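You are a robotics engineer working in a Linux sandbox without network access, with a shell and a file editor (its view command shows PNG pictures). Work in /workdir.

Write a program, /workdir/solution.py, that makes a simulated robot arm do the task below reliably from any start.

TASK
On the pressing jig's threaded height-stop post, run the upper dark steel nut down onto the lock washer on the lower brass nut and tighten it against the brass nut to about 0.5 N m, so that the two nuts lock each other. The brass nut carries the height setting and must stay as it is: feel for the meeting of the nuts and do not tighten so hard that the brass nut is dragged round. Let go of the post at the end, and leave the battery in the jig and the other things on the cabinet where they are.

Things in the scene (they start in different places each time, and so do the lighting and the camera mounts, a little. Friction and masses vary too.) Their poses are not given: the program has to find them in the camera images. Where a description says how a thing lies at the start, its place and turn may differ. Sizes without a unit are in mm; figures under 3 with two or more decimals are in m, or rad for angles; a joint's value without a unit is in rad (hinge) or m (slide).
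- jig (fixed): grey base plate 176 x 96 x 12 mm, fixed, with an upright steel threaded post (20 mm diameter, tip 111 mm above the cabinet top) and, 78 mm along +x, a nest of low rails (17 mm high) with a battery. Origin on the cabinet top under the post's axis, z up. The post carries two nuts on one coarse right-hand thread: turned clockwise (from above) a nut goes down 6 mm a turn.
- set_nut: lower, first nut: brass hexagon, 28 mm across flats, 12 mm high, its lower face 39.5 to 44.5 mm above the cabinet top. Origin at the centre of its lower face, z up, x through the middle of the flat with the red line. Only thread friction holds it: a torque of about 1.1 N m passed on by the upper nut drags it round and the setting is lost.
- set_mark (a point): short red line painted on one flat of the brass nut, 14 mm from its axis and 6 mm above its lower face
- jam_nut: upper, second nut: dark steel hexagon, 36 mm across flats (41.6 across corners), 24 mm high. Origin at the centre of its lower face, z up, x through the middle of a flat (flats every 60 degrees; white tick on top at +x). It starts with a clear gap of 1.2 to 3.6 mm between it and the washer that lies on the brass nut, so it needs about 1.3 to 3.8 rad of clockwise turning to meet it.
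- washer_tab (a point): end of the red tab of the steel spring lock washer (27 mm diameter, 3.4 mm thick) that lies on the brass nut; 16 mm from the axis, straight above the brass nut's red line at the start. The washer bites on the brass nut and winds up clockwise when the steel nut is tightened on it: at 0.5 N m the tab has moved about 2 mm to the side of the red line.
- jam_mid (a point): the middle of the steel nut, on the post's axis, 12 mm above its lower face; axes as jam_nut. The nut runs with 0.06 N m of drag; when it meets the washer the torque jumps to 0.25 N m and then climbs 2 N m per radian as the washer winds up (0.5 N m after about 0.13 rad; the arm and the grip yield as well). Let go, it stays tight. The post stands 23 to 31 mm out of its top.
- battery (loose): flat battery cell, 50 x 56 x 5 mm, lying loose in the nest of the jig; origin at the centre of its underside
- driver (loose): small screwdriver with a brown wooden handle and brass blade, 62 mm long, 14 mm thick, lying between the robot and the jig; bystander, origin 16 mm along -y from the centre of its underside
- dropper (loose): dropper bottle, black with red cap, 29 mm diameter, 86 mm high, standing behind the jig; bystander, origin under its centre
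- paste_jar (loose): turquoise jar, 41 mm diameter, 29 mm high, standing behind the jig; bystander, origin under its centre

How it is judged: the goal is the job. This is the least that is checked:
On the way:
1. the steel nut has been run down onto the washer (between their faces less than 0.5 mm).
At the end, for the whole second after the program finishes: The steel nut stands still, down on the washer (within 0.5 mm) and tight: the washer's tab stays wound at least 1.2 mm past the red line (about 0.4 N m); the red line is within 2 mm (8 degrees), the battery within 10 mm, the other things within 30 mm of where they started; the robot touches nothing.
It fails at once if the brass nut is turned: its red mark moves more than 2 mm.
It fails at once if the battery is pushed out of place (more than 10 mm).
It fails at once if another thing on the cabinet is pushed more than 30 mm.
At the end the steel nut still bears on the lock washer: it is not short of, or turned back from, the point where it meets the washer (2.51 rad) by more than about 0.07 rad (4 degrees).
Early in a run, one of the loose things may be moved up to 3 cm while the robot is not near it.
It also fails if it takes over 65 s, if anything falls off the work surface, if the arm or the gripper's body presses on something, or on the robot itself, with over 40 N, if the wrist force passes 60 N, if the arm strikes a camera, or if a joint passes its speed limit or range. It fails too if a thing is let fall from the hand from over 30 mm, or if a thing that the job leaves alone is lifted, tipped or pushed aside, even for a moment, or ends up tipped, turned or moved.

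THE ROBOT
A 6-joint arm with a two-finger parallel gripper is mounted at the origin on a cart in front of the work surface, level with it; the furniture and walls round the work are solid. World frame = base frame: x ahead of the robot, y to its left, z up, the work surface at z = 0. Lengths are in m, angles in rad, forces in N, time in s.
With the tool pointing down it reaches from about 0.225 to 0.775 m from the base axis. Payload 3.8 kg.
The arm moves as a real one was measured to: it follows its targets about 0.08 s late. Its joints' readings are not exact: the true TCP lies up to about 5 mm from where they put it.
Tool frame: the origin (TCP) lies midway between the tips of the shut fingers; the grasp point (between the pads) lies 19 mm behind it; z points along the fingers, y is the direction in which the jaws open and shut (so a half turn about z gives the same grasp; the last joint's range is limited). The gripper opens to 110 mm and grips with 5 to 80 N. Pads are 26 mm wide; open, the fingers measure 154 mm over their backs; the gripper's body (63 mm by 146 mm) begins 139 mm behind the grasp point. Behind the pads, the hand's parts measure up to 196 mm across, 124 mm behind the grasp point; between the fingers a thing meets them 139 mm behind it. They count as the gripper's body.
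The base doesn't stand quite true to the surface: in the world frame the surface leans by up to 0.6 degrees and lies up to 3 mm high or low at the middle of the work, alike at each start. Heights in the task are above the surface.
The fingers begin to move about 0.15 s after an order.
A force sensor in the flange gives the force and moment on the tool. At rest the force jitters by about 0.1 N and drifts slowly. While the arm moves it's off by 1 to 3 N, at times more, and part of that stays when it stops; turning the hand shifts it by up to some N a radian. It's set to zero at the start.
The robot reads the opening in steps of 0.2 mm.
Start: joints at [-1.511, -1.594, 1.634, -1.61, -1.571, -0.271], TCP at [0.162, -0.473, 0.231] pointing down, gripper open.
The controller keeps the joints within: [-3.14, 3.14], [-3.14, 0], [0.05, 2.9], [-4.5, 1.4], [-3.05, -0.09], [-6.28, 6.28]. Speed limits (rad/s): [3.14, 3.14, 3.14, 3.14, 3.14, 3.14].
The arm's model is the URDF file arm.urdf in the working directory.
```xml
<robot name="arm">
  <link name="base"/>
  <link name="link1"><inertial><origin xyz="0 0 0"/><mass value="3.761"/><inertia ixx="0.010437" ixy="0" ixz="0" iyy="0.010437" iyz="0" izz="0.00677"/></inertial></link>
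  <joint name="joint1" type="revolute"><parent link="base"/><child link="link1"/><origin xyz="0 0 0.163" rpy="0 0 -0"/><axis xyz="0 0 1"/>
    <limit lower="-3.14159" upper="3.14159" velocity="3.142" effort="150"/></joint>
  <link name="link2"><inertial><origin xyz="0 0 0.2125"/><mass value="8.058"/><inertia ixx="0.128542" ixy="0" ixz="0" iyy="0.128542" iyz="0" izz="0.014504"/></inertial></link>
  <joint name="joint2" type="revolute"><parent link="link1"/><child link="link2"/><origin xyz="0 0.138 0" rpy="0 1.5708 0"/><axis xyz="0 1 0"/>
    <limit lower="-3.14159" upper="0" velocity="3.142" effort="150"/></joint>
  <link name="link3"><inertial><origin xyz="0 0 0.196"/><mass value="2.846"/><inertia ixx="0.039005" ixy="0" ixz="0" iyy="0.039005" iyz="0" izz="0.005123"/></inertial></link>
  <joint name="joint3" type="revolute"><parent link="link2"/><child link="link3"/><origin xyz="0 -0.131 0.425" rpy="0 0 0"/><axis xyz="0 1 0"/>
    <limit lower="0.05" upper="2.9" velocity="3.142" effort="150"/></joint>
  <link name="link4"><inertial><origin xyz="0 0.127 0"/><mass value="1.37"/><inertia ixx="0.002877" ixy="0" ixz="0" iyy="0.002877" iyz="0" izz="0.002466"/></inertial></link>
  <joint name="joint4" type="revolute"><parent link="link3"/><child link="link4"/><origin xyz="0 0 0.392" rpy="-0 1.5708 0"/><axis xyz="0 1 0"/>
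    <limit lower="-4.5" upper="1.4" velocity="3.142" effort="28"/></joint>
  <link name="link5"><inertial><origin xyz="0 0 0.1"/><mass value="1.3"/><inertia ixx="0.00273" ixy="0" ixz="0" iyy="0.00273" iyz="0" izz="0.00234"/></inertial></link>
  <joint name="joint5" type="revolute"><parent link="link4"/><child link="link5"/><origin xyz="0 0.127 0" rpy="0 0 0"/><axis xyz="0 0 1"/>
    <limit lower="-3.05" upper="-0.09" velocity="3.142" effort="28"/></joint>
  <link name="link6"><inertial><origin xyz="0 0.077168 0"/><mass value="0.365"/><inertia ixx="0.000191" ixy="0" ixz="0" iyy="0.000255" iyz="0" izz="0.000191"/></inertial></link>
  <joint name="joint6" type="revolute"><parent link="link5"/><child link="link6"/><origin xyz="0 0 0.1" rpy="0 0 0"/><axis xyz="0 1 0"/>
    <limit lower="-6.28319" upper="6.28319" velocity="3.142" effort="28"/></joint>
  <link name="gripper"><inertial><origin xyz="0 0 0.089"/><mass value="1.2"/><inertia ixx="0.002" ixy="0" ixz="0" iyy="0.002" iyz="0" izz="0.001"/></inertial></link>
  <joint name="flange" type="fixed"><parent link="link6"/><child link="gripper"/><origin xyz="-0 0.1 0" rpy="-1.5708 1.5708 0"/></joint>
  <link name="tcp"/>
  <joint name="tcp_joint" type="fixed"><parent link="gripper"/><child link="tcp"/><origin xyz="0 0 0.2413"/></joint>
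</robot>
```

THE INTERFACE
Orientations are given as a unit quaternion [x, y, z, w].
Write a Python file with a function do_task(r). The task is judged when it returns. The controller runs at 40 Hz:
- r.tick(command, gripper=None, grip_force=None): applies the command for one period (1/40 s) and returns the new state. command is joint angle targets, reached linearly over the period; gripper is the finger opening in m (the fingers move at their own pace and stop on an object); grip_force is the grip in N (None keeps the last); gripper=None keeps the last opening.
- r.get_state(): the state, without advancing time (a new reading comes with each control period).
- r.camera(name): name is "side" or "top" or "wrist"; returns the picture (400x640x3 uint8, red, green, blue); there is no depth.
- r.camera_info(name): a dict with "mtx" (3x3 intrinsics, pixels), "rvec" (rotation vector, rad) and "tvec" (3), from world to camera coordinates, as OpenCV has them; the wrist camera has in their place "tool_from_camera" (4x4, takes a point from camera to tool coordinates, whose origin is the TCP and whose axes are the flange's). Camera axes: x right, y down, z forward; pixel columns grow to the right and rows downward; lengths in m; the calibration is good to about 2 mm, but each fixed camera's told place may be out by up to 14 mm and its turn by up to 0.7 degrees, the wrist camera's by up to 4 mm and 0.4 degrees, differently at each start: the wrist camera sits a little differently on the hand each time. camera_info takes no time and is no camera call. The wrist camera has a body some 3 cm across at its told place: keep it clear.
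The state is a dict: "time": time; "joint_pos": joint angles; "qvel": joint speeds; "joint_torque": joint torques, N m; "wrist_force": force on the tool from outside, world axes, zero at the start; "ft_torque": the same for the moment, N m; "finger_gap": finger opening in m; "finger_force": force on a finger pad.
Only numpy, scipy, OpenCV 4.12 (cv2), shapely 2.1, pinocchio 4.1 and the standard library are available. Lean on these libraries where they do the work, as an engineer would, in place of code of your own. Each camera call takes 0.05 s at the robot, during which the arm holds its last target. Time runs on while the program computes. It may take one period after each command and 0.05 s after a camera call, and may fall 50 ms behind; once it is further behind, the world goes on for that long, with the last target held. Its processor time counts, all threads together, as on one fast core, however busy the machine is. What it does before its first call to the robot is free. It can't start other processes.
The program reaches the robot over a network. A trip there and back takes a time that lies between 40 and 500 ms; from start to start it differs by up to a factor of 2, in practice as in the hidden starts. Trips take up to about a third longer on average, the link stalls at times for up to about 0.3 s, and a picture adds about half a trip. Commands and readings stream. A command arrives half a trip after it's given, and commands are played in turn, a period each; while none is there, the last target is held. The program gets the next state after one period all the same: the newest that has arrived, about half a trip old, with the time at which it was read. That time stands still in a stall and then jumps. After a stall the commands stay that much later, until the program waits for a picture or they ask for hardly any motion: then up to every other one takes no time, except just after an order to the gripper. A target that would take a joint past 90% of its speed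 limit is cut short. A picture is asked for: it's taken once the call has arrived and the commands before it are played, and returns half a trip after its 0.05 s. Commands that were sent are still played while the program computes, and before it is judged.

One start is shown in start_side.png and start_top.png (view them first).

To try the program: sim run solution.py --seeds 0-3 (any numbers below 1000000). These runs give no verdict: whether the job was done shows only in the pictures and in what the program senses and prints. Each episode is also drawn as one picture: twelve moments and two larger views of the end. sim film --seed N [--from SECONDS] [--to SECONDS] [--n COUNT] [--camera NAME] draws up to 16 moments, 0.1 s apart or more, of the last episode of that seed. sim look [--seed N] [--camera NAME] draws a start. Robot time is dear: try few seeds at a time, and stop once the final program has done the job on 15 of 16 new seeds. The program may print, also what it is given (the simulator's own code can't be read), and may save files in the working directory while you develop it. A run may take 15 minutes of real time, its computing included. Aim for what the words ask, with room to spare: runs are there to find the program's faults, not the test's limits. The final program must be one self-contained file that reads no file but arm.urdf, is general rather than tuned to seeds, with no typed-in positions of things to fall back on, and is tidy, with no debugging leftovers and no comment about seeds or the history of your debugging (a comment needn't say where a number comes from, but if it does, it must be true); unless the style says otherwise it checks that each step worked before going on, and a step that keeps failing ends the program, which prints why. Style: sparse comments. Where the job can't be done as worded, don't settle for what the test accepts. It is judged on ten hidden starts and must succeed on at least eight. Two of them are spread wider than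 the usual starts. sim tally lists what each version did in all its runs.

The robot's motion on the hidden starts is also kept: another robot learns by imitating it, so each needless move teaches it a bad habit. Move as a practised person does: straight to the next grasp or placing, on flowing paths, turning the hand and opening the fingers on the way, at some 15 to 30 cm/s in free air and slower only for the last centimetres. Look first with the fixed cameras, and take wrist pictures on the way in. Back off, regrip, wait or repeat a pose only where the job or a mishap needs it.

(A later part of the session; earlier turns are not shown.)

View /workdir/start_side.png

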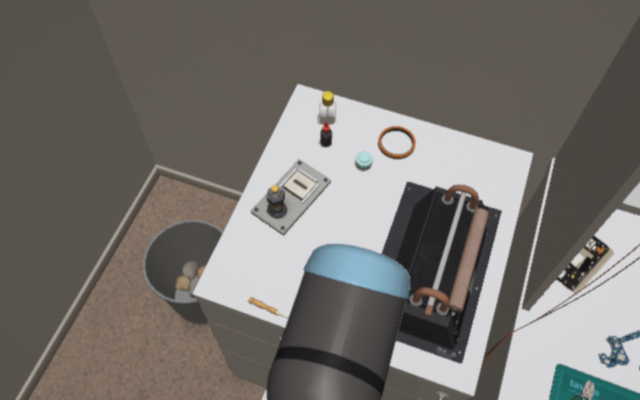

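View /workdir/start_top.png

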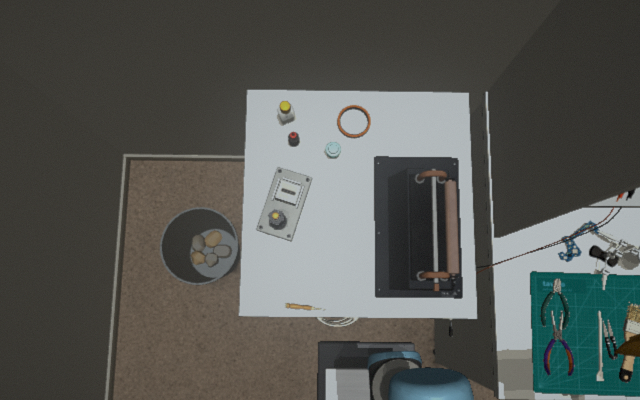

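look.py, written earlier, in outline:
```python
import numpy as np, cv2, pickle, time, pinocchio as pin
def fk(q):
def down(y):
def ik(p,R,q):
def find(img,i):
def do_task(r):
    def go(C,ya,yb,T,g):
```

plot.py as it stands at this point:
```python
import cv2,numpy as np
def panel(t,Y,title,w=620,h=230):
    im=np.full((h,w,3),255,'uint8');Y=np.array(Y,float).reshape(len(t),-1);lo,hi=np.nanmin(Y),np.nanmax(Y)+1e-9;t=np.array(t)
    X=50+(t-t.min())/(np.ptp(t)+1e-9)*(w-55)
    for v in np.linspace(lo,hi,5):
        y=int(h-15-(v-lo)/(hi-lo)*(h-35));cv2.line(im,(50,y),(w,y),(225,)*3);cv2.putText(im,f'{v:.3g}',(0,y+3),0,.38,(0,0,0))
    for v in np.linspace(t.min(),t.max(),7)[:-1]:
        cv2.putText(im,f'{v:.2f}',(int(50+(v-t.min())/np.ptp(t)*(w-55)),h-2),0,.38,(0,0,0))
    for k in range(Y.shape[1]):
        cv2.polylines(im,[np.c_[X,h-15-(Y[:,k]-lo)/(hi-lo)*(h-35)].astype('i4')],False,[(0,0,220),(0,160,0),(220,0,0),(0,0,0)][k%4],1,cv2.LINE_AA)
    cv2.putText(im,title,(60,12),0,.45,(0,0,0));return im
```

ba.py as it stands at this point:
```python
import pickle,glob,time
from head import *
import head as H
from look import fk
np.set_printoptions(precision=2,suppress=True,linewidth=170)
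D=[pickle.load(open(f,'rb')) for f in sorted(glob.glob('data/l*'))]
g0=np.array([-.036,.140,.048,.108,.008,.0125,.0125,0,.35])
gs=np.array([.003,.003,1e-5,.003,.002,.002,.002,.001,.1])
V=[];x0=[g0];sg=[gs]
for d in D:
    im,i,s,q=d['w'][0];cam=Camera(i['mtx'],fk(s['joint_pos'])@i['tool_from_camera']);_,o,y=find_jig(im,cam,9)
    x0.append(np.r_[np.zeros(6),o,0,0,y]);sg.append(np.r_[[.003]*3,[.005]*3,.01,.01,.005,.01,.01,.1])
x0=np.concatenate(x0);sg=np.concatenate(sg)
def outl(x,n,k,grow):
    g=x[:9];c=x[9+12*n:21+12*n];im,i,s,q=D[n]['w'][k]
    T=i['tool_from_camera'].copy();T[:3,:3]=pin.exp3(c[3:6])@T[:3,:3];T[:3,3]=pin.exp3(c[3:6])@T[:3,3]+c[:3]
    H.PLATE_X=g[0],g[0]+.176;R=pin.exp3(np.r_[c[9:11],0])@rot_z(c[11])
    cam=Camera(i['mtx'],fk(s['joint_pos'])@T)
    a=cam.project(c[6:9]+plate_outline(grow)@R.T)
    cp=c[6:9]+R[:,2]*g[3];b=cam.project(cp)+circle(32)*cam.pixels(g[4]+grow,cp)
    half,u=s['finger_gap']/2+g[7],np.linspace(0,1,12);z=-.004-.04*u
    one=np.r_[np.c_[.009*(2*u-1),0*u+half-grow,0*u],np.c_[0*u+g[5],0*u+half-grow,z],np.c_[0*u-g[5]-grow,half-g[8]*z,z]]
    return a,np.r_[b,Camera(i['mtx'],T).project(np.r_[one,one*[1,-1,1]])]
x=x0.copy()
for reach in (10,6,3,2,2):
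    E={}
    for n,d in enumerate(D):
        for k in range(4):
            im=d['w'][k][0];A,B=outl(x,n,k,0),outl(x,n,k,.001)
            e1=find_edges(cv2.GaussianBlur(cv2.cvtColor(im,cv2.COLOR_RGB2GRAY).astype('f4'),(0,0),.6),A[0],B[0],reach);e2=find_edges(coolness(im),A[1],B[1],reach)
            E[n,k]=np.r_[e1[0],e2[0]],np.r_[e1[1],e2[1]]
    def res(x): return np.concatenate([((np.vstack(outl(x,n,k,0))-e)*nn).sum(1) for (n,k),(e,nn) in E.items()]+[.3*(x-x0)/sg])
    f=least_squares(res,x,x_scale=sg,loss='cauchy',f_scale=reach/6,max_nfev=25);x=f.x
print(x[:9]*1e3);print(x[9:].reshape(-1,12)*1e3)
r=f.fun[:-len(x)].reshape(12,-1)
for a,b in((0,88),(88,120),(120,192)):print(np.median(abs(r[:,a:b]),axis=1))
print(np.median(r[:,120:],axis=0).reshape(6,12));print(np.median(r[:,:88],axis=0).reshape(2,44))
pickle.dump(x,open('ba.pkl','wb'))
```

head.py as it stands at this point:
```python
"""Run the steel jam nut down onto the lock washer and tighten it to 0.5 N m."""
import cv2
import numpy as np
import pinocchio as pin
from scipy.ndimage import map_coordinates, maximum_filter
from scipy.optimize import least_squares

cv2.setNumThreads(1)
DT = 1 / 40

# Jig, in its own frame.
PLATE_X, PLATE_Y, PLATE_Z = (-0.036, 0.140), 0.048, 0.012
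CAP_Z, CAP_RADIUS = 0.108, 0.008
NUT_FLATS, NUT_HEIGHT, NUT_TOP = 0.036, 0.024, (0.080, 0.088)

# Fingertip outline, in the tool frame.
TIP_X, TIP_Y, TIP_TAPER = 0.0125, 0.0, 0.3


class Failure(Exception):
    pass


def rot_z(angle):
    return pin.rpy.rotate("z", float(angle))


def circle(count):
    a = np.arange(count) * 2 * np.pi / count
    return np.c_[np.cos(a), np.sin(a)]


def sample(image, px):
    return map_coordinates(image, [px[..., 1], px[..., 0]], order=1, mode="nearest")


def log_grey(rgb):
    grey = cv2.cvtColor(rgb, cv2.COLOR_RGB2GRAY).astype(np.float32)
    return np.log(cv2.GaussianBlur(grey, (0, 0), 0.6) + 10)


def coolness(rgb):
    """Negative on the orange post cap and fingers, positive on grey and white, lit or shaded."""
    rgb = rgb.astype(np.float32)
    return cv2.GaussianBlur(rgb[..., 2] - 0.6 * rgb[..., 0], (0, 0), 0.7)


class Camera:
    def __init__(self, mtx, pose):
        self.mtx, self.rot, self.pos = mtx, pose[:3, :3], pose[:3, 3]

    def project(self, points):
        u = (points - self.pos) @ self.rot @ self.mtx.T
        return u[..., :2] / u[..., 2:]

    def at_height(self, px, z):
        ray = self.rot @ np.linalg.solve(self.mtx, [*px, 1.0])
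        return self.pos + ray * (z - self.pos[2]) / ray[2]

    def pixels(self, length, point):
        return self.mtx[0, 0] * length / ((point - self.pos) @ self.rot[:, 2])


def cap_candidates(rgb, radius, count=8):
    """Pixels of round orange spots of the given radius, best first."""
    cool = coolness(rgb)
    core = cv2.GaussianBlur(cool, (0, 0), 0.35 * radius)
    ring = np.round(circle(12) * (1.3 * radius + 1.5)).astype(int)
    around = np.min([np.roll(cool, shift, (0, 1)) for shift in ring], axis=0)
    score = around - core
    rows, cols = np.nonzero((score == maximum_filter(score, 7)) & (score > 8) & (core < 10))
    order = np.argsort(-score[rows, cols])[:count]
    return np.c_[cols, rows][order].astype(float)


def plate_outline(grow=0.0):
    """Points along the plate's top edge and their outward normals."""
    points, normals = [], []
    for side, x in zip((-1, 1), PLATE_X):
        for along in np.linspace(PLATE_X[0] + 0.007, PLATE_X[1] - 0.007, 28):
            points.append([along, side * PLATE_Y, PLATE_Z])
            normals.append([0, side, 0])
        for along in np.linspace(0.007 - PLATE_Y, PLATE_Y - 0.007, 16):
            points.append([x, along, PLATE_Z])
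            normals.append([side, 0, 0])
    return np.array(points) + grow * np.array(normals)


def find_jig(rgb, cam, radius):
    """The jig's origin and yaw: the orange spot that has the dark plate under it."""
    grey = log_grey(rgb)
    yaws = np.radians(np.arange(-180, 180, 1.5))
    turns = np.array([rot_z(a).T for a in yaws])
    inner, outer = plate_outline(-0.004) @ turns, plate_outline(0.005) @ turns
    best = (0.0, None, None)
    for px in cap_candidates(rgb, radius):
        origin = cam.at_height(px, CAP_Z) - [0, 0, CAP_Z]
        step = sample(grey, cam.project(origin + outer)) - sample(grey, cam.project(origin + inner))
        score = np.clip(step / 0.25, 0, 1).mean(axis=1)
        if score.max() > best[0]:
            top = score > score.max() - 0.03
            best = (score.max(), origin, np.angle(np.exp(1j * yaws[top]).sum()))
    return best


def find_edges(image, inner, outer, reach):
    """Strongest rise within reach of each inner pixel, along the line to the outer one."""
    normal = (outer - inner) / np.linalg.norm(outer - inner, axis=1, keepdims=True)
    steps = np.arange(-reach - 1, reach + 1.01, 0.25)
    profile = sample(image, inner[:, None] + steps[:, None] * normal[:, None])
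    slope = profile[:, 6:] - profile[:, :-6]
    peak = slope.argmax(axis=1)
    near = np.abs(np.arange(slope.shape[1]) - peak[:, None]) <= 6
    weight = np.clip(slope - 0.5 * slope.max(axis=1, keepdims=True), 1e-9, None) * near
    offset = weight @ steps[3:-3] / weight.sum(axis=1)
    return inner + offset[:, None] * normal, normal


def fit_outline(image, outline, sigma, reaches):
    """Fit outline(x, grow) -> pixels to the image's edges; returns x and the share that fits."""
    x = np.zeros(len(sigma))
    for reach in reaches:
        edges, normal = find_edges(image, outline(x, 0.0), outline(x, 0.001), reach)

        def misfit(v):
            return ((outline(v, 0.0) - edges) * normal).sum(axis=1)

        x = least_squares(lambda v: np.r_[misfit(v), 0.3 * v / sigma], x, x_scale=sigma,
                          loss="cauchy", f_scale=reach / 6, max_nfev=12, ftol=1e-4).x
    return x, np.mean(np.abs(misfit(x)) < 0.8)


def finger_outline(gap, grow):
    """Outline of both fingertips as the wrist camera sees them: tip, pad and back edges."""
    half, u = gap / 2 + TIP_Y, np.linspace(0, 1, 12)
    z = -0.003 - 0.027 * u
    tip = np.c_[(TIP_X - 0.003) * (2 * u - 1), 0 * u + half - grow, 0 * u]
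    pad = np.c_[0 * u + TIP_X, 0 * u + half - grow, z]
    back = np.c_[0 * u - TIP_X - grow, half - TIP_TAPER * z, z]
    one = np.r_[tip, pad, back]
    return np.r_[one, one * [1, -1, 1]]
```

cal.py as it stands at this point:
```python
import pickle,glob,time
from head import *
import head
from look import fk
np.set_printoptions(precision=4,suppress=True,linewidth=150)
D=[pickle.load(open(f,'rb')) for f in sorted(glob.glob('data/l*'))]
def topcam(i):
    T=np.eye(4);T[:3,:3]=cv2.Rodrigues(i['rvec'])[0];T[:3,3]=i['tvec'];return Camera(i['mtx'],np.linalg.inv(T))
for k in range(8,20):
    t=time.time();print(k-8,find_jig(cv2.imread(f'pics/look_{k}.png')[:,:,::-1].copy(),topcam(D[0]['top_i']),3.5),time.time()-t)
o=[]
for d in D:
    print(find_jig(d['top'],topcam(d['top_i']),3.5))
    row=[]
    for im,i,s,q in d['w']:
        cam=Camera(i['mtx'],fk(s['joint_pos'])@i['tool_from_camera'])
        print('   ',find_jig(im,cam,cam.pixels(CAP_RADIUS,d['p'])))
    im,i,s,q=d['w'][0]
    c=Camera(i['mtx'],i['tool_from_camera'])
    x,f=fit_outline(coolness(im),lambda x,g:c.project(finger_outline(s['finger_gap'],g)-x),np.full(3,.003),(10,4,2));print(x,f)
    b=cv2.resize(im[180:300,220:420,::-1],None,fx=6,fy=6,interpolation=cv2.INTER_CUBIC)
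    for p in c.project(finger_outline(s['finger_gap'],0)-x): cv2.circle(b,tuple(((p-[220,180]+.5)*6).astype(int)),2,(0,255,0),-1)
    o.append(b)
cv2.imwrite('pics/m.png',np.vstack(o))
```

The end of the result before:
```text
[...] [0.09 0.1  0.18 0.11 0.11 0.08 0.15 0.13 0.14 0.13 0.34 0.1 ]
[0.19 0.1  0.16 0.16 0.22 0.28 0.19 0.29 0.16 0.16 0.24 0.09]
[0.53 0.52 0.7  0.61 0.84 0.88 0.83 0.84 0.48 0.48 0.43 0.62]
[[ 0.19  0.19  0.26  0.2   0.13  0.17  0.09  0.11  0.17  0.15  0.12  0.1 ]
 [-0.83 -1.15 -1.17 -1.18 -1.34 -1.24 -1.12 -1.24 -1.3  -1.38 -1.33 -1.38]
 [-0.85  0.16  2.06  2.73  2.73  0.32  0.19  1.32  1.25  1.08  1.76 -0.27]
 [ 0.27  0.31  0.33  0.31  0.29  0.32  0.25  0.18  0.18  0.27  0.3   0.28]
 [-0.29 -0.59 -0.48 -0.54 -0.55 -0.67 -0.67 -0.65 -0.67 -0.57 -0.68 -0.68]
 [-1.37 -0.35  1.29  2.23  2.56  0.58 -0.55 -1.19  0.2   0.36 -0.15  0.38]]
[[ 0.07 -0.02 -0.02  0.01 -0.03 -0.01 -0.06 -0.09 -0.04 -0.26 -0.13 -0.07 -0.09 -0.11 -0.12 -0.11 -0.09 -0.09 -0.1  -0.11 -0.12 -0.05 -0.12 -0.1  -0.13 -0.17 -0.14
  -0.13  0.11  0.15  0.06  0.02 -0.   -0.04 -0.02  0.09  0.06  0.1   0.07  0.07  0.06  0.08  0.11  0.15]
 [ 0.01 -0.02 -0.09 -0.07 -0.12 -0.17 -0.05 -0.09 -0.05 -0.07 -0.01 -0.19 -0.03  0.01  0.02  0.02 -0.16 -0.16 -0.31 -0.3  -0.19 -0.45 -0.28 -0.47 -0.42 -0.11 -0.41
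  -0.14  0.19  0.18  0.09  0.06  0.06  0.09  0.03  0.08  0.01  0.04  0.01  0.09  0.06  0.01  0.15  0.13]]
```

```bash
cd /workdir; sed -i 's/^g0=.*/g0=np.array([-.038,.140,.048,.1088,.008,.013,.013,0,.48])/; s/^gs=.*/gs=np.array([.003,.003,1e-5,.003,.002,.002,.002,.001,.01])/; s/0\*u-g\[5\]-grow/0*u-g[6]-grow/; s/for reach in (10,6,3,2,2)/x[9:]=pickle.load(open("ba.pkl","rb"))[9:]\nfor reach in (4,3,2,2,2)/; s/z=-.004-.04\*u/z=-.004-.03*u/' ba.py; python3 ba.py
```

```text
[ -37.96  140.     48.    111.2     7.95   31.43   15.69   -0.37 -780.91]
[[  -1.39   -1.9     3.56    2.59   -5.74   -0.03  532.22  243.01   -2.42    7.53    2.99 -201.22]
 [   3.84    1.81    4.79   -1.05   -5.35   -3.85  579.06  311.29   -2.31    8.11    3.22 -120.62]
 [  -0.59   -2.03    4.75    0.37   -8.75  -26.47  407.61  155.21   -1.25    7.56    5.24  304.32]]
[0.07 0.13 0.15 0.09 0.09 0.1  0.11 0.12 0.12 0.15 0.32 0.07]
[0.15 0.09 0.12 0.15 0.21 0.27 0.19 0.29 0.15 0.13 0.2  0.08]
[0.4  0.5  0.54 0.47 0.87 0.61 0.66 0.68 0.74 0.82 0.46 0.82]
[[ 0.02  0.05  0.15  0.03  0.   -0.02 -0.08 -0.05 -0.01 -0.03 -0.06 -0.12]
 [ 0.52 -0.33  0.52  0.15  0.96 -0.06  0.12  0.75  0.2   0.04 -0.55 -0.16]
 [ 2.03  1.18  0.2  -0.52 -0.88 -1.1  -1.31 -1.11  0.53  1.15  0.9   0.75]
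 [ 0.04  0.06  0.15 -0.    0.01  0.07 -0.11 -0.11 -0.08 -0.01  0.03  0.05]
 [ 0.94  0.09  0.37 -0.41 -0.34 -0.23 -0.82 -0.19 -0.52  0.34  0.15 -0.03]
 [ 1.51  0.63  0.06 -0.44 -0.85 -1.2   1.05  1.03 -0.02  2.43  2.21  0.89]]
[[ 0.12  0.    0.01  0.05  0.02  0.02 -0.04 -0.02 -0.02 -0.19 -0.07 -0.06 -0.06 -0.11 -0.09 -0.08 -0.1  -0.08 -0.1  -0.11 -0.1  -0.08 -0.14 -0.16 -0.21 -0.22 -0.17
  -0.12  0.09  0.16  0.02  0.02 -0.07 -0.09  0.03  0.11  0.1   0.06  0.03  0.05  0.05  0.07  0.09  0.13]
 [ 0.07  0.02 -0.04  0.   -0.05 -0.12 -0.02 -0.07 -0.   -0.03 -0.03 -0.11 -0.03  0.03  0.03  0.01 -0.13 -0.15 -0.33 -0.29 -0.21 -0.45 -0.26 -0.42 -0.41 -0.16 -0.37
  -0.2   0.11  0.11  0.07  0.05  0.08  0.07  0.01  0.07  0.04  0.06  0.03  0.05  0.06  0.    0.08  0.1 ]]
```

```bash
cd /workdir; python3 - <<'E'
s=open('head.py').read()
a=s.index('def plate_outline');b=s.index('def find_jig')
s=s[:a]+'''def segments(starts, ends, count, trim):
    u = np.linspace(trim, 1 - trim, count)[:, None]
    return np.array([(1 - u) * a + u * b for a, b in zip(np.array(starts), np.array(ends))])


def plate_outline(grow=0.0):
    x0, x1, y = PLATE_X[0] - grow, PLATE_X[1] + grow, PLATE_Y + grow
    corners = [[x0, y, PLATE_Z], [x1, y, PLATE_Z], [x1, -y, PLATE_Z], [x0, -y, PLATE_Z]]
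    return segments(corners, np.roll(corners, -1, axis=0), 24, 0.07)


'''+s[b:]
s=s.replace("inner, outer = plate_outline(-0.004) @ turns, plate_outline(0.005) @ turns","inner, outer = (plate_outline(grow).reshape(-1, 3) @ turns for grow in (-0.004, 0.005))")
s=s[:s.index('def find_edges')]+'''def normals(outline):
    """Outward normals of pixel segments that run clockwise in the picture."""
    tangent = np.gradient(outline, axis=-2)
    return tangent[..., ::-1] * [1, -1] / np.linalg.norm(tangent, axis=-1, keepdims=True)


def find_edges(image, outline, reach):
    """The steepest outward rise within reach of each outline pixel, and the normal there."""
    px, normal = outline.reshape(-1, 2), normals(outline).reshape(-1, 2)
    steps = np.arange(-reach - 1, reach + 1.01, 0.25)
    profile = sample(image, px[:, None] + steps[:, None] * normal[:, None])
    slope = profile[:, 6:] - profile[:, :-6]
    near = np.abs(np.arange(slope.shape[1]) - slope.argmax(axis=1)[:, None]) <= 6
    weight = np.clip(slope - 0.5 * slope.max(axis=1, keepdims=True), 1e-9, None) * near
    offset = weight @ steps[3:-3] / weight.sum(axis=1)
    return px + offset[:, None] * normal, normal


def finger_outline(gap):
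    """The back, tip and pad edges of both fingertips, as the wrist camera sees them."""
    y, z = gap / 2 + TIP_Y, -0.035
    chain = np.array([[-TIP_X2, y - TIP_TAPER * z, z], [-TIP_X2, y, 0], [TIP_X, y, 0], [TIP_X, y, z]])
    one = segments(chain[:-1], chain[1:], 12, 0.12)
    return np.r_[one, one[:, ::-1] * [1, -1, 1]]
'''
open('head.py','w').write(s)
s=open('ba.py').read()
a=s.index('    a=cam.project');b=s.index('x=x0.copy()')
s=s[:a]+'''    a=cam.project(c[6:9]+plate_outline()@R.T)
    cp=c[6:9]+R[:,2]*g[3];b=cam.project(cp)+circle(36).reshape(3,12,2)*cam.pixels(g[4],cp)
    H.TIP_X,H.TIP_X2,H.TIP_Y,H.TIP_TAPER=g[5:9]
    return a,np.r_[b,Camera(i['mtx'],T).project(finger_outline(s['finger_gap']))]
'''+s[b:]
s=s.replace('A[0],B[0]','A[0]').replace('A[1],B[1]','A[1]').replace('np.vstack(outl(x,n,k,0))','np.vstack([o.reshape(-1,2) for o in outl(x,n,k,0)])').replace('x[9:]=pickle.load(open("ba.pkl","rb"))[9:]\n','').replace('(4,3,2,2,2)','(10,6,3,2,2)').replace('.001,.01])','.001,.1])')
s=s.replace('((0,88),(88,120),(120,192))','((0,96),(96,132),(132,204))').replace('r[:,120:]','r[:,132:]').replace('r[:,:88]','r[:,:96]').replace('(2,44)','(4,24)')
open('ba.py','w').write(s)
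E
python3 ba.py
```

```text
[-37.95 140.    48.   110.79   7.97  12.09  13.51  -0.39 520.92]
[[  -1.39   -1.93    3.59    2.54   -5.72    2.32  532.18  243.02   -2.36    8.07    3.15 -203.61]
 [   3.71    1.82    5.15   -0.88   -4.56   -2.8   579.05  311.28   -2.74    8.03    3.39 -121.7 ]
 [  -0.99   -2.11    4.74    0.33   -6.05    6.64  407.22  154.87   -1.64    8.1     5.02  271.12]]
[0.07 0.12 0.16 0.08 0.08 0.1  0.13 0.09 0.12 0.09 0.23 0.08]
[0.14 0.11 0.1  0.14 0.22 0.29 0.2  0.27 0.15 0.16 0.22 0.1 ]
[0.11 0.1  0.09 0.09 0.12 0.1  0.13 0.13 0.18 0.15 0.1  0.21]
[[ 0.16  0.06  0.04  0.03 -0.01 -0.05 -0.1  -0.03 -0.   -0.    0.09  0.07]
 [-0.01 -0.01 -0.06 -0.1  -0.09 -0.03 -0.04  0.03  0.03  0.05  0.03  0.05]
 [ 0.16  0.03  0.02 -0.02  0.09  0.11  0.1  -0.03 -0.04 -0.03  0.04 -0.04]
 [ 0.04  0.04  0.13 -0.08 -0.05 -0.21 -0.14 -0.09 -0.18 -0.04  0.05  0.02]
 [-0.12 -0.03 -0.09 -0.14 -0.12  0.09  0.02  0.07  0.2   0.2   0.16  0.01]
 [-0.06 -0.11 -0.15 -0.11 -0.05 -0.07 -0.03  0.06  0.12  0.05 -0.    0.07]]
[[-0.01 -0.06  0.   -0.06 -0.05 -0.04 -0.01 -0.06 -0.02 -0.13 -0.04 -0.01 -0.02  0.02 -0.13 -0.15 -0.41 -0.31 -0.37 -0.39 -0.47 -0.39 -0.15 -0.39]
 [ 0.08  0.06  0.1  -0.02 -0.02 -0.01  0.02  0.01  0.04 -0.    0.    0.02  0.04  0.05 -0.03  0.05  0.01  0.04  0.04  0.02  0.06  0.07  0.12  0.09]
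 [-0.17 -0.22 -0.18 -0.18 -0.14 -0.12 -0.14 -0.06 -0.13 -0.11 -0.05 -0.11 -0.12 -0.11 -0.08 -0.06 -0.17 -0.02 -0.01  0.03 -0.    0.02 -0.    0.01]
 [ 0.1   0.11  0.08  0.04  0.01  0.02 -0.06 -0.09 -0.09 -0.03  0.   -0.    0.05  0.07  0.03  0.02  0.    0.08  0.01  0.04  0.03  0.04  0.15  0.14]]
```

```bash
cd /workdir; sed 's/H.TIP_X,H.TIP_X2,H.TIP_Y,H.TIP_TAPER=g\[5:9\]/H.TIP_X,H.TIP_X2,H.TIP_Y,H.TIP_TAPER=g[5],g[5],g[7],g[8]/; s/ba.pkl/ba2.pkl/' ba.py > ba2.py; python3 ba2.py | head -7
python3 - <<'E'
s=open('head.py').read()
s=s.replace('(-0.036, 0.140)','(-0.038, 0.138)').replace('0.108, 0.008','0.111, 0.008').replace('TIP_X, TIP_Y, TIP_TAPER = 0.0125, 0.0, 0.3','TIP_X, TIP_Y, TIP_TAPER = 0.0128, -0.0003, 0.52').replace('TIP_X2','TIP_X')
s+='''

def fit_outlines(images, outlines, sigma, reaches):
    """Fit outlines(x), one per image, to the edges; returns x and the share of each that fits."""
    sigma, x = np.array(sigma), np.zeros(len(sigma))

    def misfits(v):
        return [((o.reshape(-1, 2) - px) * normal).sum(axis=1)
                for o, (px, normal) in zip(outlines(v), edges)]

    for reach in reaches:
        edges = [find_edges(image, o, reach) for image, o in zip(images, outlines(x))]
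        x = least_squares(lambda v: np.concatenate(misfits(v) + [0.2 * v / sigma]), x, x_scale=sigma,
                          loss="cauchy", f_scale=reach / 5, max_nfev=10, ftol=1e-4).x
    return x, [np.mean(np.abs(m) < 0.8) for m in misfits(x)]


def wrist_camera(rgb, info, tool, gap):
    """The wrist camera in the world, its mount corrected from where the fingertips appear."""
    mount, fingers = info["tool_from_camera"].copy(), finger_outline(gap)
    told = Camera(info["mtx"], mount)
    shift, (share,) = fit_outlines([coolness(rgb)], lambda x: [told.project(fingers - x)],
                                   [0.004] * 3, (11, 5, 2))
    if share < 0.6:
        raise Failure("the fingertips were not recognised in the wrist picture")
    mount[:3, 3] += shift
    return Camera(info["mtx"], tool @ mount)


def refine_jig(rgb, cam, origin, yaw):
    """The post's foot and its lean (a rotation), from the plate's and the cap's outlines."""
    plate, rim = plate_outline() @ rot_z(yaw).T, circle(48).reshape(4, 12, 2)

    def pose(x):
        return origin + x[:3], pin.exp3(np.array([x[3], x[4], 0]))

    def outlines(x):
        foot, lean = pose(x)
        cap = foot + CAP_Z * lean[:, 2]
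        return [cam.project(foot + plate @ (lean @ rot_z(x[5])).T),
                cam.project(cap) + rim * cam.pixels(CAP_RADIUS, cap)]

    x, shares = fit_outlines([np.exp(log_grey(rgb)), coolness(rgb)], outlines,
                             [0.01, 0.01, 0.01, 0.01, 0.01, 0.05], (5, 3, 2))
    if shares[0] < 0.45 or shares[1] < 0.6:
        raise Failure("the jig's outline does not fit the wrist picture")
    return pose(x)


def find_nut(rgb, cam, foot, lean):
    """The direction of one flat of the steel nut and the height of its top face."""
    grey = log_grey(rgb)
    angles = np.radians(np.arange(0, 360, 2))
    tops = np.arange(NUT_TOP[0] - 0.001, NUT_TOP[1] + 0.0015, 0.001)
    turns = np.array([(lean @ rot_z(a)).T for a in angles])

    def seen(radii, across, drop=0.0):
        points = np.stack(np.broadcast_arrays(radii, across, -drop), axis=-1) @ turns
        return sample(grey, cam.project(foot + points + tops[:, None, None, None] * lean[:, 2]))

    def edge(drop):
        along = np.linspace(-0.009, 0.009, 13)
        step = seen(NUT_FLATS / 2 + 0.0008, along, drop) - seen(NUT_FLATS / 2 - 0.0008, along, drop)
        return np.sqrt(np.abs(np.clip(step, -0.3, 0.3).mean(axis=-1)))

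    view = (cam.pos - foot)[:2]
    facing = np.cos(angles - np.arctan2(view[1], view[0])) > 0.4
    edges = edge(0.0) + 0.5 * facing * edge(NUT_HEIGHT)
    radii = np.linspace(0.0125, 0.016, 5)
    tick = (seen(radii, 0.0) - np.maximum(seen(radii, 0.002), seen(radii, -0.002))).mean(axis=-1)
    score = edges.reshape(len(tops), 6, -1).sum(axis=1)
    score2 = 2*np.clip(tick, 0, 0.4).reshape(len(tops), 6, -1).max(axis=1)
    global DBG; DBG=(score,score2)
    i, j = np.unravel_index((score+score2).argmax(), score.shape)
    return angles[j], tops[i]
'''
open('head.py','w').write(s)
E
cat > ev.py <<'E'
import pickle,glob,time,sys
from head import *
import head as H
from look import fk
np.set_printoptions(precision=2,suppress=True,linewidth=170)
D=[pickle.load(open(f,'rb')) for f in sorted(glob.glob('data/l*'))]
o=[]
for d in D:
    row=[]
    for im,i,s,q in d['w']:
        t=time.process_time()
        cam=wrist_camera(im,i,fk(s['joint_pos']),s['finger_gap'])
        sc,org,y=find_jig(im,cam,cam.pixels(CAP_RADIUS,d['p']))
        foot,lean=refine_jig(im,cam,org,y);a,top=find_nut(im,cam,foot,lean)
        print((foot+.07*lean[:,2])*1e3,lean[:2,2]*1e3,round(np.degrees(a)),round(top*1e3),[(2*m.max(0).argmax(),m.max(1).argmax()+79,round(float(m.max()),2)) for m in H.DBG],round(time.process_time()-t,2))
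        c=cam.project(foot+[0,0,.075]).astype(int)-35
        b=cv2.resize((255*(im[c[1]:c[1]+70,c[0]:c[0]+70,::-1]/255)**.6).astype('uint8'),None,fx=6,fy=6,interpolation=cv2.INTER_CUBIC)
        for z in(top,top-.024):
          for p in cam.project(foot+np.c_[circle(6)*.0208,np.full(6,z)]@(lean@rot_z(a+np.pi/6)).T): cv2.circle(b,tuple(((p-c+.5)*6).astype(int)),2,(0,255,0) if z==top else (0,0,255),-1)
        m=H.DBG[0];row.append(np.vstack([b,cv2.cvtColor(cv2.resize(cv2.normalize(m,None,0,255,cv2.NORM_MINMAX).astype('uint8'),(420,80),interpolation=0),cv2.COLOR_GRAY2BGR)]))
    o.append(np.hstack(row));print()
cv2.imwrite('pics/m.png',np.vstack(o))
E
OMP_NUM_THREADS=1 python3 ev.py
```

View /workdir/pics/m.png

```text
[-37.95 140.    48.   110.84   7.97  12.92  13.    -0.07 521.61]
[[  -1.37   -1.98    1.61    2.2    -5.85    2.29  532.19  243.02   -0.39    8.19    3.14 -203.54]
 [   3.76    1.8     3.14   -1.06   -4.9    -2.8   579.06  311.29   -0.71    8.2     3.33 -121.69]
 [  -0.98   -2.15    2.77   -0.02   -6.17    6.47  407.23  154.88    0.32    8.26    5.    271.32]]
[0.06 0.12 0.16 0.08 0.08 0.1  0.12 0.09 0.11 0.1  0.23 0.09]
[0.14 0.09 0.1  0.13 0.23 0.29 0.2  0.26 0.15 0.16 0.24 0.13]
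[0.11 0.09 0.09 0.09 0.12 0.09 0.12 0.13 0.17 0.14 0.11 0.2 ]
[531.07 242.15  67.85] [ 7.55 -8.8 ] 30 87 [(np.int64(24), np.int64(89), 2.59), (np.int64(24), np.int64(81), 0.66)] 0.25
[531.27 242.16  67.94] [ 9.17 -7.25] 24 82 [(np.int64(34), np.int64(83), 2.42), (np.int64(24), np.int64(82), 0.72)] 0.23
[532.67 241.39  67.85] [ 2.97 -0.38] 26 86 [(np.int64(30), np.int64(84), 2.31), (np.int64(28), np.int64(89), 0.33)] 0.21
[532.27 243.5   68.1 ] [  3.24 -14.42] 28 85 [(np.int64(30), np.int64(85), 2.67), (np.int64(28), np.int64(85), 0.76)] 0.19

[578.33 309.99  67.62] [ 4.93 -6.08] 4 86 [(np.int64(6), np.int64(86), 2.91), (np.int64(4), np.int64(86), 0.76)] 0.23
[578.48 310.07  67.89] [ 6.23 -5.21] 6 86 [(np.int64(6), np.int64(85), 2.82), (np.int64(4), np.int64(88), 0.73)] 0.22
[579.89 309.94  67.5 ] [ 0.37 -2.32] 6 86 [(np.int64(4), np.int64(85), 2.96), (np.int64(6), np.int64(87), 0.8)] 0.18
[579.01 311.3   68.29] [  8.57 -13.84] 10 84 [(np.int64(10), np.int64(84), 2.97), (np.int64(52), np.int64(86), 0.05)] 0.2

[406.89 154.16  69.59] [12.34 -5.53] 20 88 [(np.int64(18), np.int64(88), 2.61), (np.int64(20), np.int64(88), 0.58)] 0.16
[406.95 154.13  69.55] [12.32 -5.12] 20 88 [(np.int64(20), np.int64(89), 2.76), (np.int64(14), np.int64(81), 0.6)] 0.2
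[407.92 153.77  68.94] [ 3.91 -6.45] 20 89 [(np.int64(22), np.int64(89), 2.78), (np.int64(52), np.int64(79), 0.06)] 0.24
[407.37 155.09  68.64] [  6.21 -15.35] 24 89 [(np.int64(22), np.int64(89), 2.57), (np.int64(24), np.int64(89), 0.73)] 0.2
```

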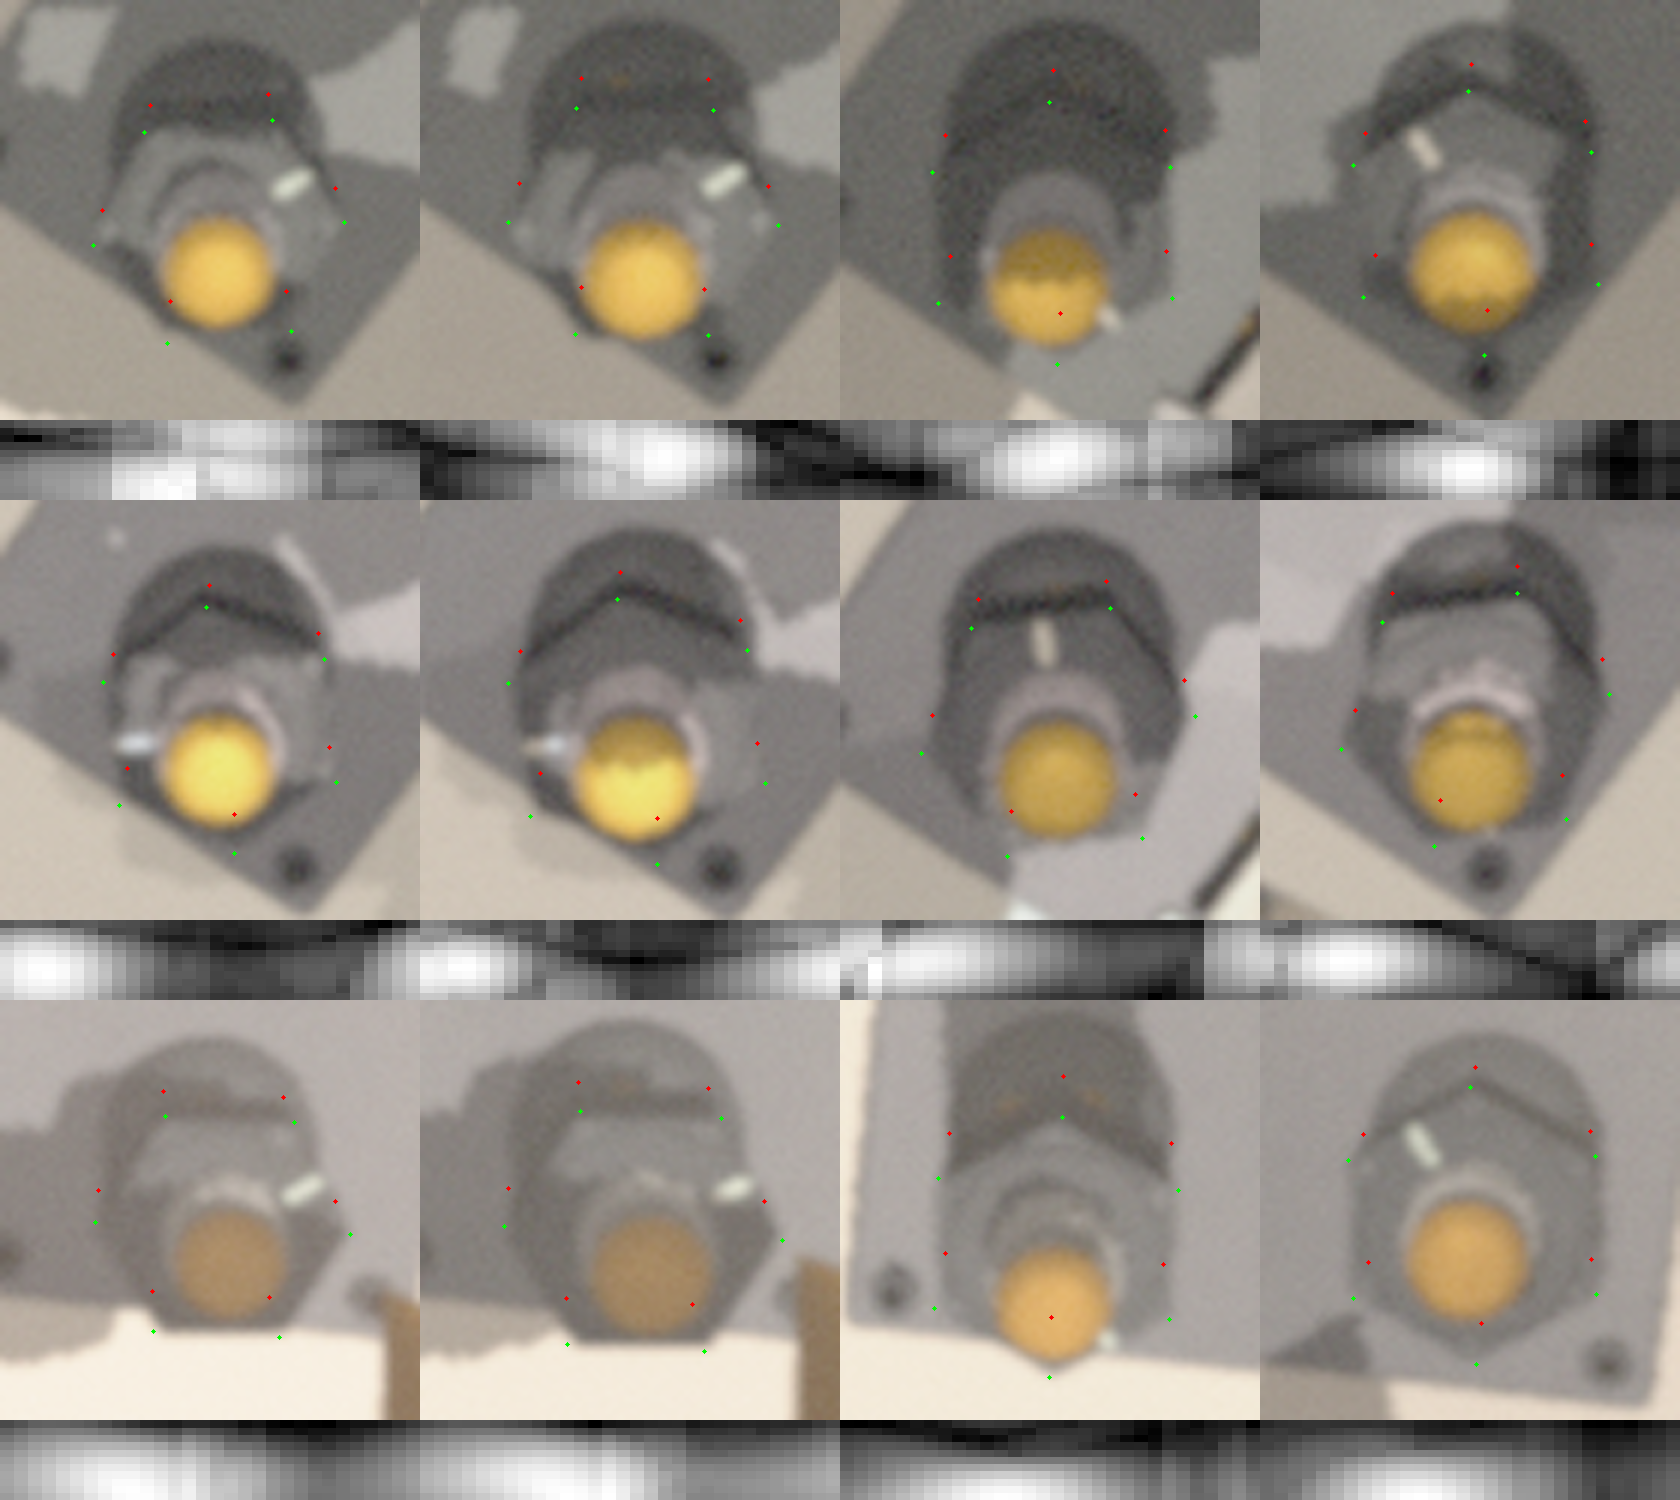

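```bash
cd /workdir; python3 - <<'E'
s=open('head.py').read()
s=s.replace('TIP_X, TIP_Y, TIP_TAPER = 0.0128, -0.0003, 0.52','TIP_X, TIP_TAPER = 0.0129, 0.52\nCAMERA_PITCH = -0.0055').replace('gap / 2 + TIP_Y','gap / 2')
s=s.replace('''    mount, fingers = info["tool_from_camera"].copy(), finger_outline(gap)
''','''    mount, fingers = info["tool_from_camera"].copy(), finger_outline(gap)
    mount[:3] = pin.rpy.rotate("y", CAMERA_PITCH) @ mount[:3]
''')
s=s.replace('''    score2 = 2*np.clip(tick, 0, 0.4).reshape(len(tops), 6, -1).max(axis=1)
    global DBG; DBG=(score,score2)
    i, j = np.unravel_index((score+score2).argmax(), score.shape)
''','''    score += 2 * np.clip(tick, 0, 0.4).reshape(len(tops), 6, -1).max(axis=1)
    i, j = np.unravel_index(score.argmax(), score.shape)
''')
open('head.py','w').write(s)
E
sed -i 's/,\[(2\*m.max(0).*H.DBG\]//; s/m=H.DBG\[0\];row.append.*/row.append(b)/' ev.py; OMP_NUM_THREADS=1 python3 ev.py
cat > tail.py <<'E'


def pointing_down(yaw):
    return rot_z(yaw) @ np.diag([1.0, -1.0, -1.0])


def yaw_of(rot):
    return np.arctan2(rot[1, 0], rot[0, 0])


def wrap(angle, period=2 * np.pi):
    return (angle + period / 2) % period - period / 2


class Arm:
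    def __init__(self, robot):
        self.robot = robot
        self.model = pin.buildModelFromUrdf("arm.urdf")
        self.data, self.tcp = self.model.createData(), self.model.getFrameId("tcp")
        self.state = robot.get_state()
        self.q = np.array(self.state["joint_pos"])
        start = self.fk(self.q)
        self.pos, self.rot = start[:3, 3], start[:3, :3]

    def fk(self, q):
        pin.framesForwardKinematics(self.model, self.data, np.asarray(q))
        return self.data.oMf[self.tcp].homogeneous.copy()

    def tick(self, gap=None, force=None):
        self.state = self.robot.tick(self.q, gap, force)

    def step(self, pos, rot, gap=None):
        q = self.q.copy()
        for _ in range(10):
            pose = self.fk(q)
            error = np.r_[pos - pose[:3, 3], pin.log3(rot @ pose[:3, :3].T)]
            if np.abs(error).max() < 1e-7:
                break
            jacobian = pin.computeFrameJacobian(self.model, self.data, q, self.tcp, pin.LOCAL_WORLD_ALIGNED)
            q += np.linalg.solve(jacobian, error)
        else:
            raise Failure("the target is out of reach")
        self.q, self.pos, self.rot = q, pos, rot
        self.tick(gap)

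    def move(self, points, rot, speed, gap=None, ramp=0.5, turn_by=1.0):
        """Follow the Bezier curve with these control points, turning the hand on the way."""
        points = np.array([self.pos, *points])
        curve = BPoly(points[:, None], [0, 1])(np.linspace(0, 1, 200))
        arc = np.r_[0, np.cumsum(np.linalg.norm(np.diff(curve, axis=0), axis=1) + 1e-9)]
        start, turn = self.rot, pin.log3(rot @ self.rot.T)
        duration = max(arc[-1] / speed + ramp, 2 * ramp)
        t = np.arange(DT / 2, duration, DT)
        pace = np.sin(np.pi / 2 * np.clip(np.minimum(t, duration - t) / ramp, 0, 1)) ** 2
        for s in np.cumsum(pace) / pace.sum():
            u = min(s / turn_by, 1.0)
            self.step(np.array([np.interp(s * arc[-1], arc, c) for c in curve.T]),
                      pin.exp3(turn * u * u * (3 - 2 * u)) @ start, gap)

    def wait(self, done, timeout):
        for _ in range(int(timeout / DT)):
            if done(self.state):
                return True
            self.tick()
        return False

    def arrived(self, state):
        return np.abs(state["joint_pos"] - self.q).max() < 0.001
E
cat > exp.py <<'E'

def do_task(r):
    arm=Arm(r);i=r.camera_info('top')
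    T=np.eye(4);T[:3,:3]=cv2.Rodrigues(i['rvec'])[0];T[:3,3]=i['tvec']
    sc,p,_=find_jig(r.camera('top'),Camera(i['mtx'],np.linalg.inv(T)),3.5)
    yaw=yaw_of(arm.rot)+np.arctan2(p[1],p[0])-np.arctan2(arm.pos[1],arm.pos[0])
    arm.move([[.27,-.25,.3],p+[-.09,-.06,.33],p+[0,0,.15]],pointing_down(yaw),.28,.075)
    for _ in range(5):arm.tick()
    im=r.camera('wrist');i=r.camera_info('wrist')
    cam=wrist_camera(im,i,arm.fk(arm.q),.075)
    sc,org,y=find_jig(im,cam,cam.pixels(CAP_RADIUS,p+[0,0,CAP_Z]))
    foot,lean=refine_jig(im,cam,org,y);a,top=find_nut(im,cam,foot,lean);print(foot,lean[:,2],a,top)
    yaw+=wrap(a+np.pi/2-yaw,np.pi/3);ax=lean[:,2]
    R=lean@pointing_down(yaw);g=foot+ax*(top-.025)
    arm.move([foot+ax*.135,foot+ax*.11,g],R,.12,.056,turn_by=.7)
    arm.wait(arm.arrived,2);r.camera('wrist')
    for _ in range(8):arm.tick()
    F0,M0=arm.state['wrist_force'],arm.state['ft_torque']
    arm.tick(.02,40)
    for _ in range(50):arm.tick()
    print('gap',arm.state['finger_gap'],R.T@(arm.state['wrist_force']-F0))
    for k in range(3):
        for s in list(np.sin(np.linspace(0,2*np.pi,50)))+[0]*4: arm.step(g+R[:,k]*.0005*s,R)
    q0=arm.q[5];th=0;H=[]
    for n in range(700):
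        s=arm.state;me=s['joint_pos'][5]-q0;m=s['ft_torque'][2];H.append((me,m));h=np.array(H)
        old=h[(h[:,0]<me-.25)&(h[:,0]>me-.5),1]
        base=np.median(old) if len(old)>3 else M0[2]+.06
        tq=np.median(h[-3:,1])-base+.06
        if tq>.5 or np.linalg.norm(s['wrist_force']-F0)>35 or th>4.4:break
        th+=np.clip((me+.14-th)/.1,0,.5 if tq<.2 else .1)*DT
        arm.step(g-ax*th*.006/2/np.pi,lean@pointing_down(yaw-th))
    print(th,tq,s['wrist_force']-F0)
    for _ in range(30):arm.tick()
    arm.tick(.056)
    for _ in range(30):arm.tick()
    arm.move([foot+ax*.15],arm.rot,.15)
    r.info=(arm,foot,y)
E
cat > dev.py <<'E'

import pickle,time
class Proxy:
    def __init__(s,r): s.r=r;s.log=[];s.pics=[];s.q=None
    def tick(s,q,gripper=None,grip_force=None):
        st=s.r.tick(q,gripper,grip_force);s.q=np.array(q);s.log.append((s.q,gripper,st));return st
    def get_state(s): return s.r.get_state()
    def camera_info(s,n): return s.r.camera_info(n)
    def camera(s,n):
        im=s.r.camera(n);s.pics.append((n,im,s.r.camera_info(n),s.r.get_state(),s.q,len(s.log)));return im
_task=do_task
def do_task(r):
    p=Proxy(r);n=None
    try:
        _task(p);n=len(p.log)
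        if INSPECT:
            arm=Arm(p);arm.q=p.q.copy();T=arm.fk(arm.q);arm.pos,arm.rot=T[:3,3],T[:3,:3]
            c=np.r_[arm.pos[:2],.055]
            for az in INSPECT:
                d=np.array([np.cos(az),np.sin(az),0])
                R=pin.exp3(np.cross([0,0,1],d)*.6)@pointing_down(az+np.pi)
                goal=c+d*.03+[0,0,.075]
                y0=yaw_of(arm.rot);j6=arm.q[5]+wrap(y0-az-np.pi)
                arm.move([arm.pos+[0,0,.06],goal+[0,0,.09],goal],R,.12,.11,ramp=1.2);arm.wait(arm.arrived,2);p.camera('wrist')
    finally:
        pickle.dump({'log':p.log,'pics':p.pics,'n':n},open(f'data/r{time.time_ns()}.pkl','wb'))
E
sed -i 's/^from scipy.ndimage/from scipy.interpolate import BPoly\nfrom scipy.ndimage/' head.py
(cat head.py tail.py exp.py; echo "INSPECT=[]"; cat dev.py) > t.py; sim run t.py --seeds 5,10
cat > pl.py <<'E'
from plot import *
import pickle,glob,sys
o=[]
for f in sorted(glob.glob('data/r*'))[-int(sys.argv[1]):][:3]:
  d=pickle.load(open(f,'rb'));L=[l for l in d['log'][:d['n']] if l[2]['time']>float(sys.argv[2])]
  S=[l[2] for l in L];t=[s['time'] for s in S]
  o.append(np.vstack([panel(t,[s['wrist_force'] for s in S],'F '+f[-12:]),panel(t,[s['ft_torque'][:2] for s in S],'Mxy'),panel(t,[(s['ft_torque'][2],np.clip(s['joint_torque'][5],-.2,.9)) for s in S],'Mz tau6',h=350),panel(t,[(l[0][5],l[2]['joint_pos'][5]) for l in L],'q6'),panel(t,[min(s['finger_gap'],.04)*1e3 for s in S],'gap',h=130),panel(t,[s['finger_force'] for s in S],'ff',h=130)]))
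cv2.imwrite('pics/m.png',np.hstack(o))
E
python3 pl.py 2 5
```

View /workdir/pics/m.png

```text
[532.23 242.63  69.75] [  2.57 -11.1 ] 30 87 0.26
[532.31 242.58  69.83] [ 4.19 -9.54] 24 82 0.22
[532.25 242.44  69.73] [ 5.26 -5.35] 26 86 0.19
[532.69 242.44  70.  ] [ 0.93 -9.44] 28 85 0.19

[579.42 310.54  69.53] [ 0.09 -8.65] 4 86 0.23
[579.45 310.55  69.79] [ 1.39 -7.78] 6 86 0.22
[579.41 310.91  69.43] [ 2.87 -7.09] 6 86 0.16
[579.5  310.33  70.17] [ 5.99 -9.  ] 10 84 0.2

[408.06 154.6   71.53] [ 7.27 -7.68] 20 88 0.2
[407.99 154.5   71.46] [ 7.27 -7.27] 20 88 0.19
[407.54 154.81  70.73] [  6.02 -11.29] 20 89 0.22
[407.76 154.05  70.64] [  4.06 -10.3 ] 24 89 0.2

seed 5: ran (20.22 s, 0.06 s of it while the program computed)
  peaks (forces smoothed over 0.04 s; joint_speed as a share of its limit): {'wrist_N': 5.47, 'joint_speed': 0.27}
  printed:
    [ 5.79504058e-01  3.11170704e-01 -3.27715596e-04] [ 2.60305967e-04 -8.87211715e-03  9.99960608e-01] 0.10471975511965978 0.08600000000000001
    gap 0.033864 [-0.24139444  0.49859854 -0.17537159]
    2.2928560293842866 0.5114353469201071 [ 3.36255703  6.46477059 -0.10042971]
seed 10: ran (19.3 s, 0.05 s of it while the program computed)
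  peaks (forces smoothed over 0.04 s; joint_speed as a share of its limit): {'wrist_N': 6.49, 'joint_speed': 0.38}
  printed:
    [ 5.32218461e-01  2.43347705e-01 -1.10223540e-04] [ 0.00284838 -0.01041777  0.99994168] 0.5235987755982988 0.08800000000000001
    gap 0.03403 [ 0.14432452 -0.63333054 -0.17192502]
    1.8867794147878434 0.5039018716866259 [ 2.35007222  3.82349352 -0.73294784]
seed 5 drawn, picture: /workdir/pics/film_7_5.png
seed 10 drawn, picture: /workdir/pics/film_7_10.png
2 run
```

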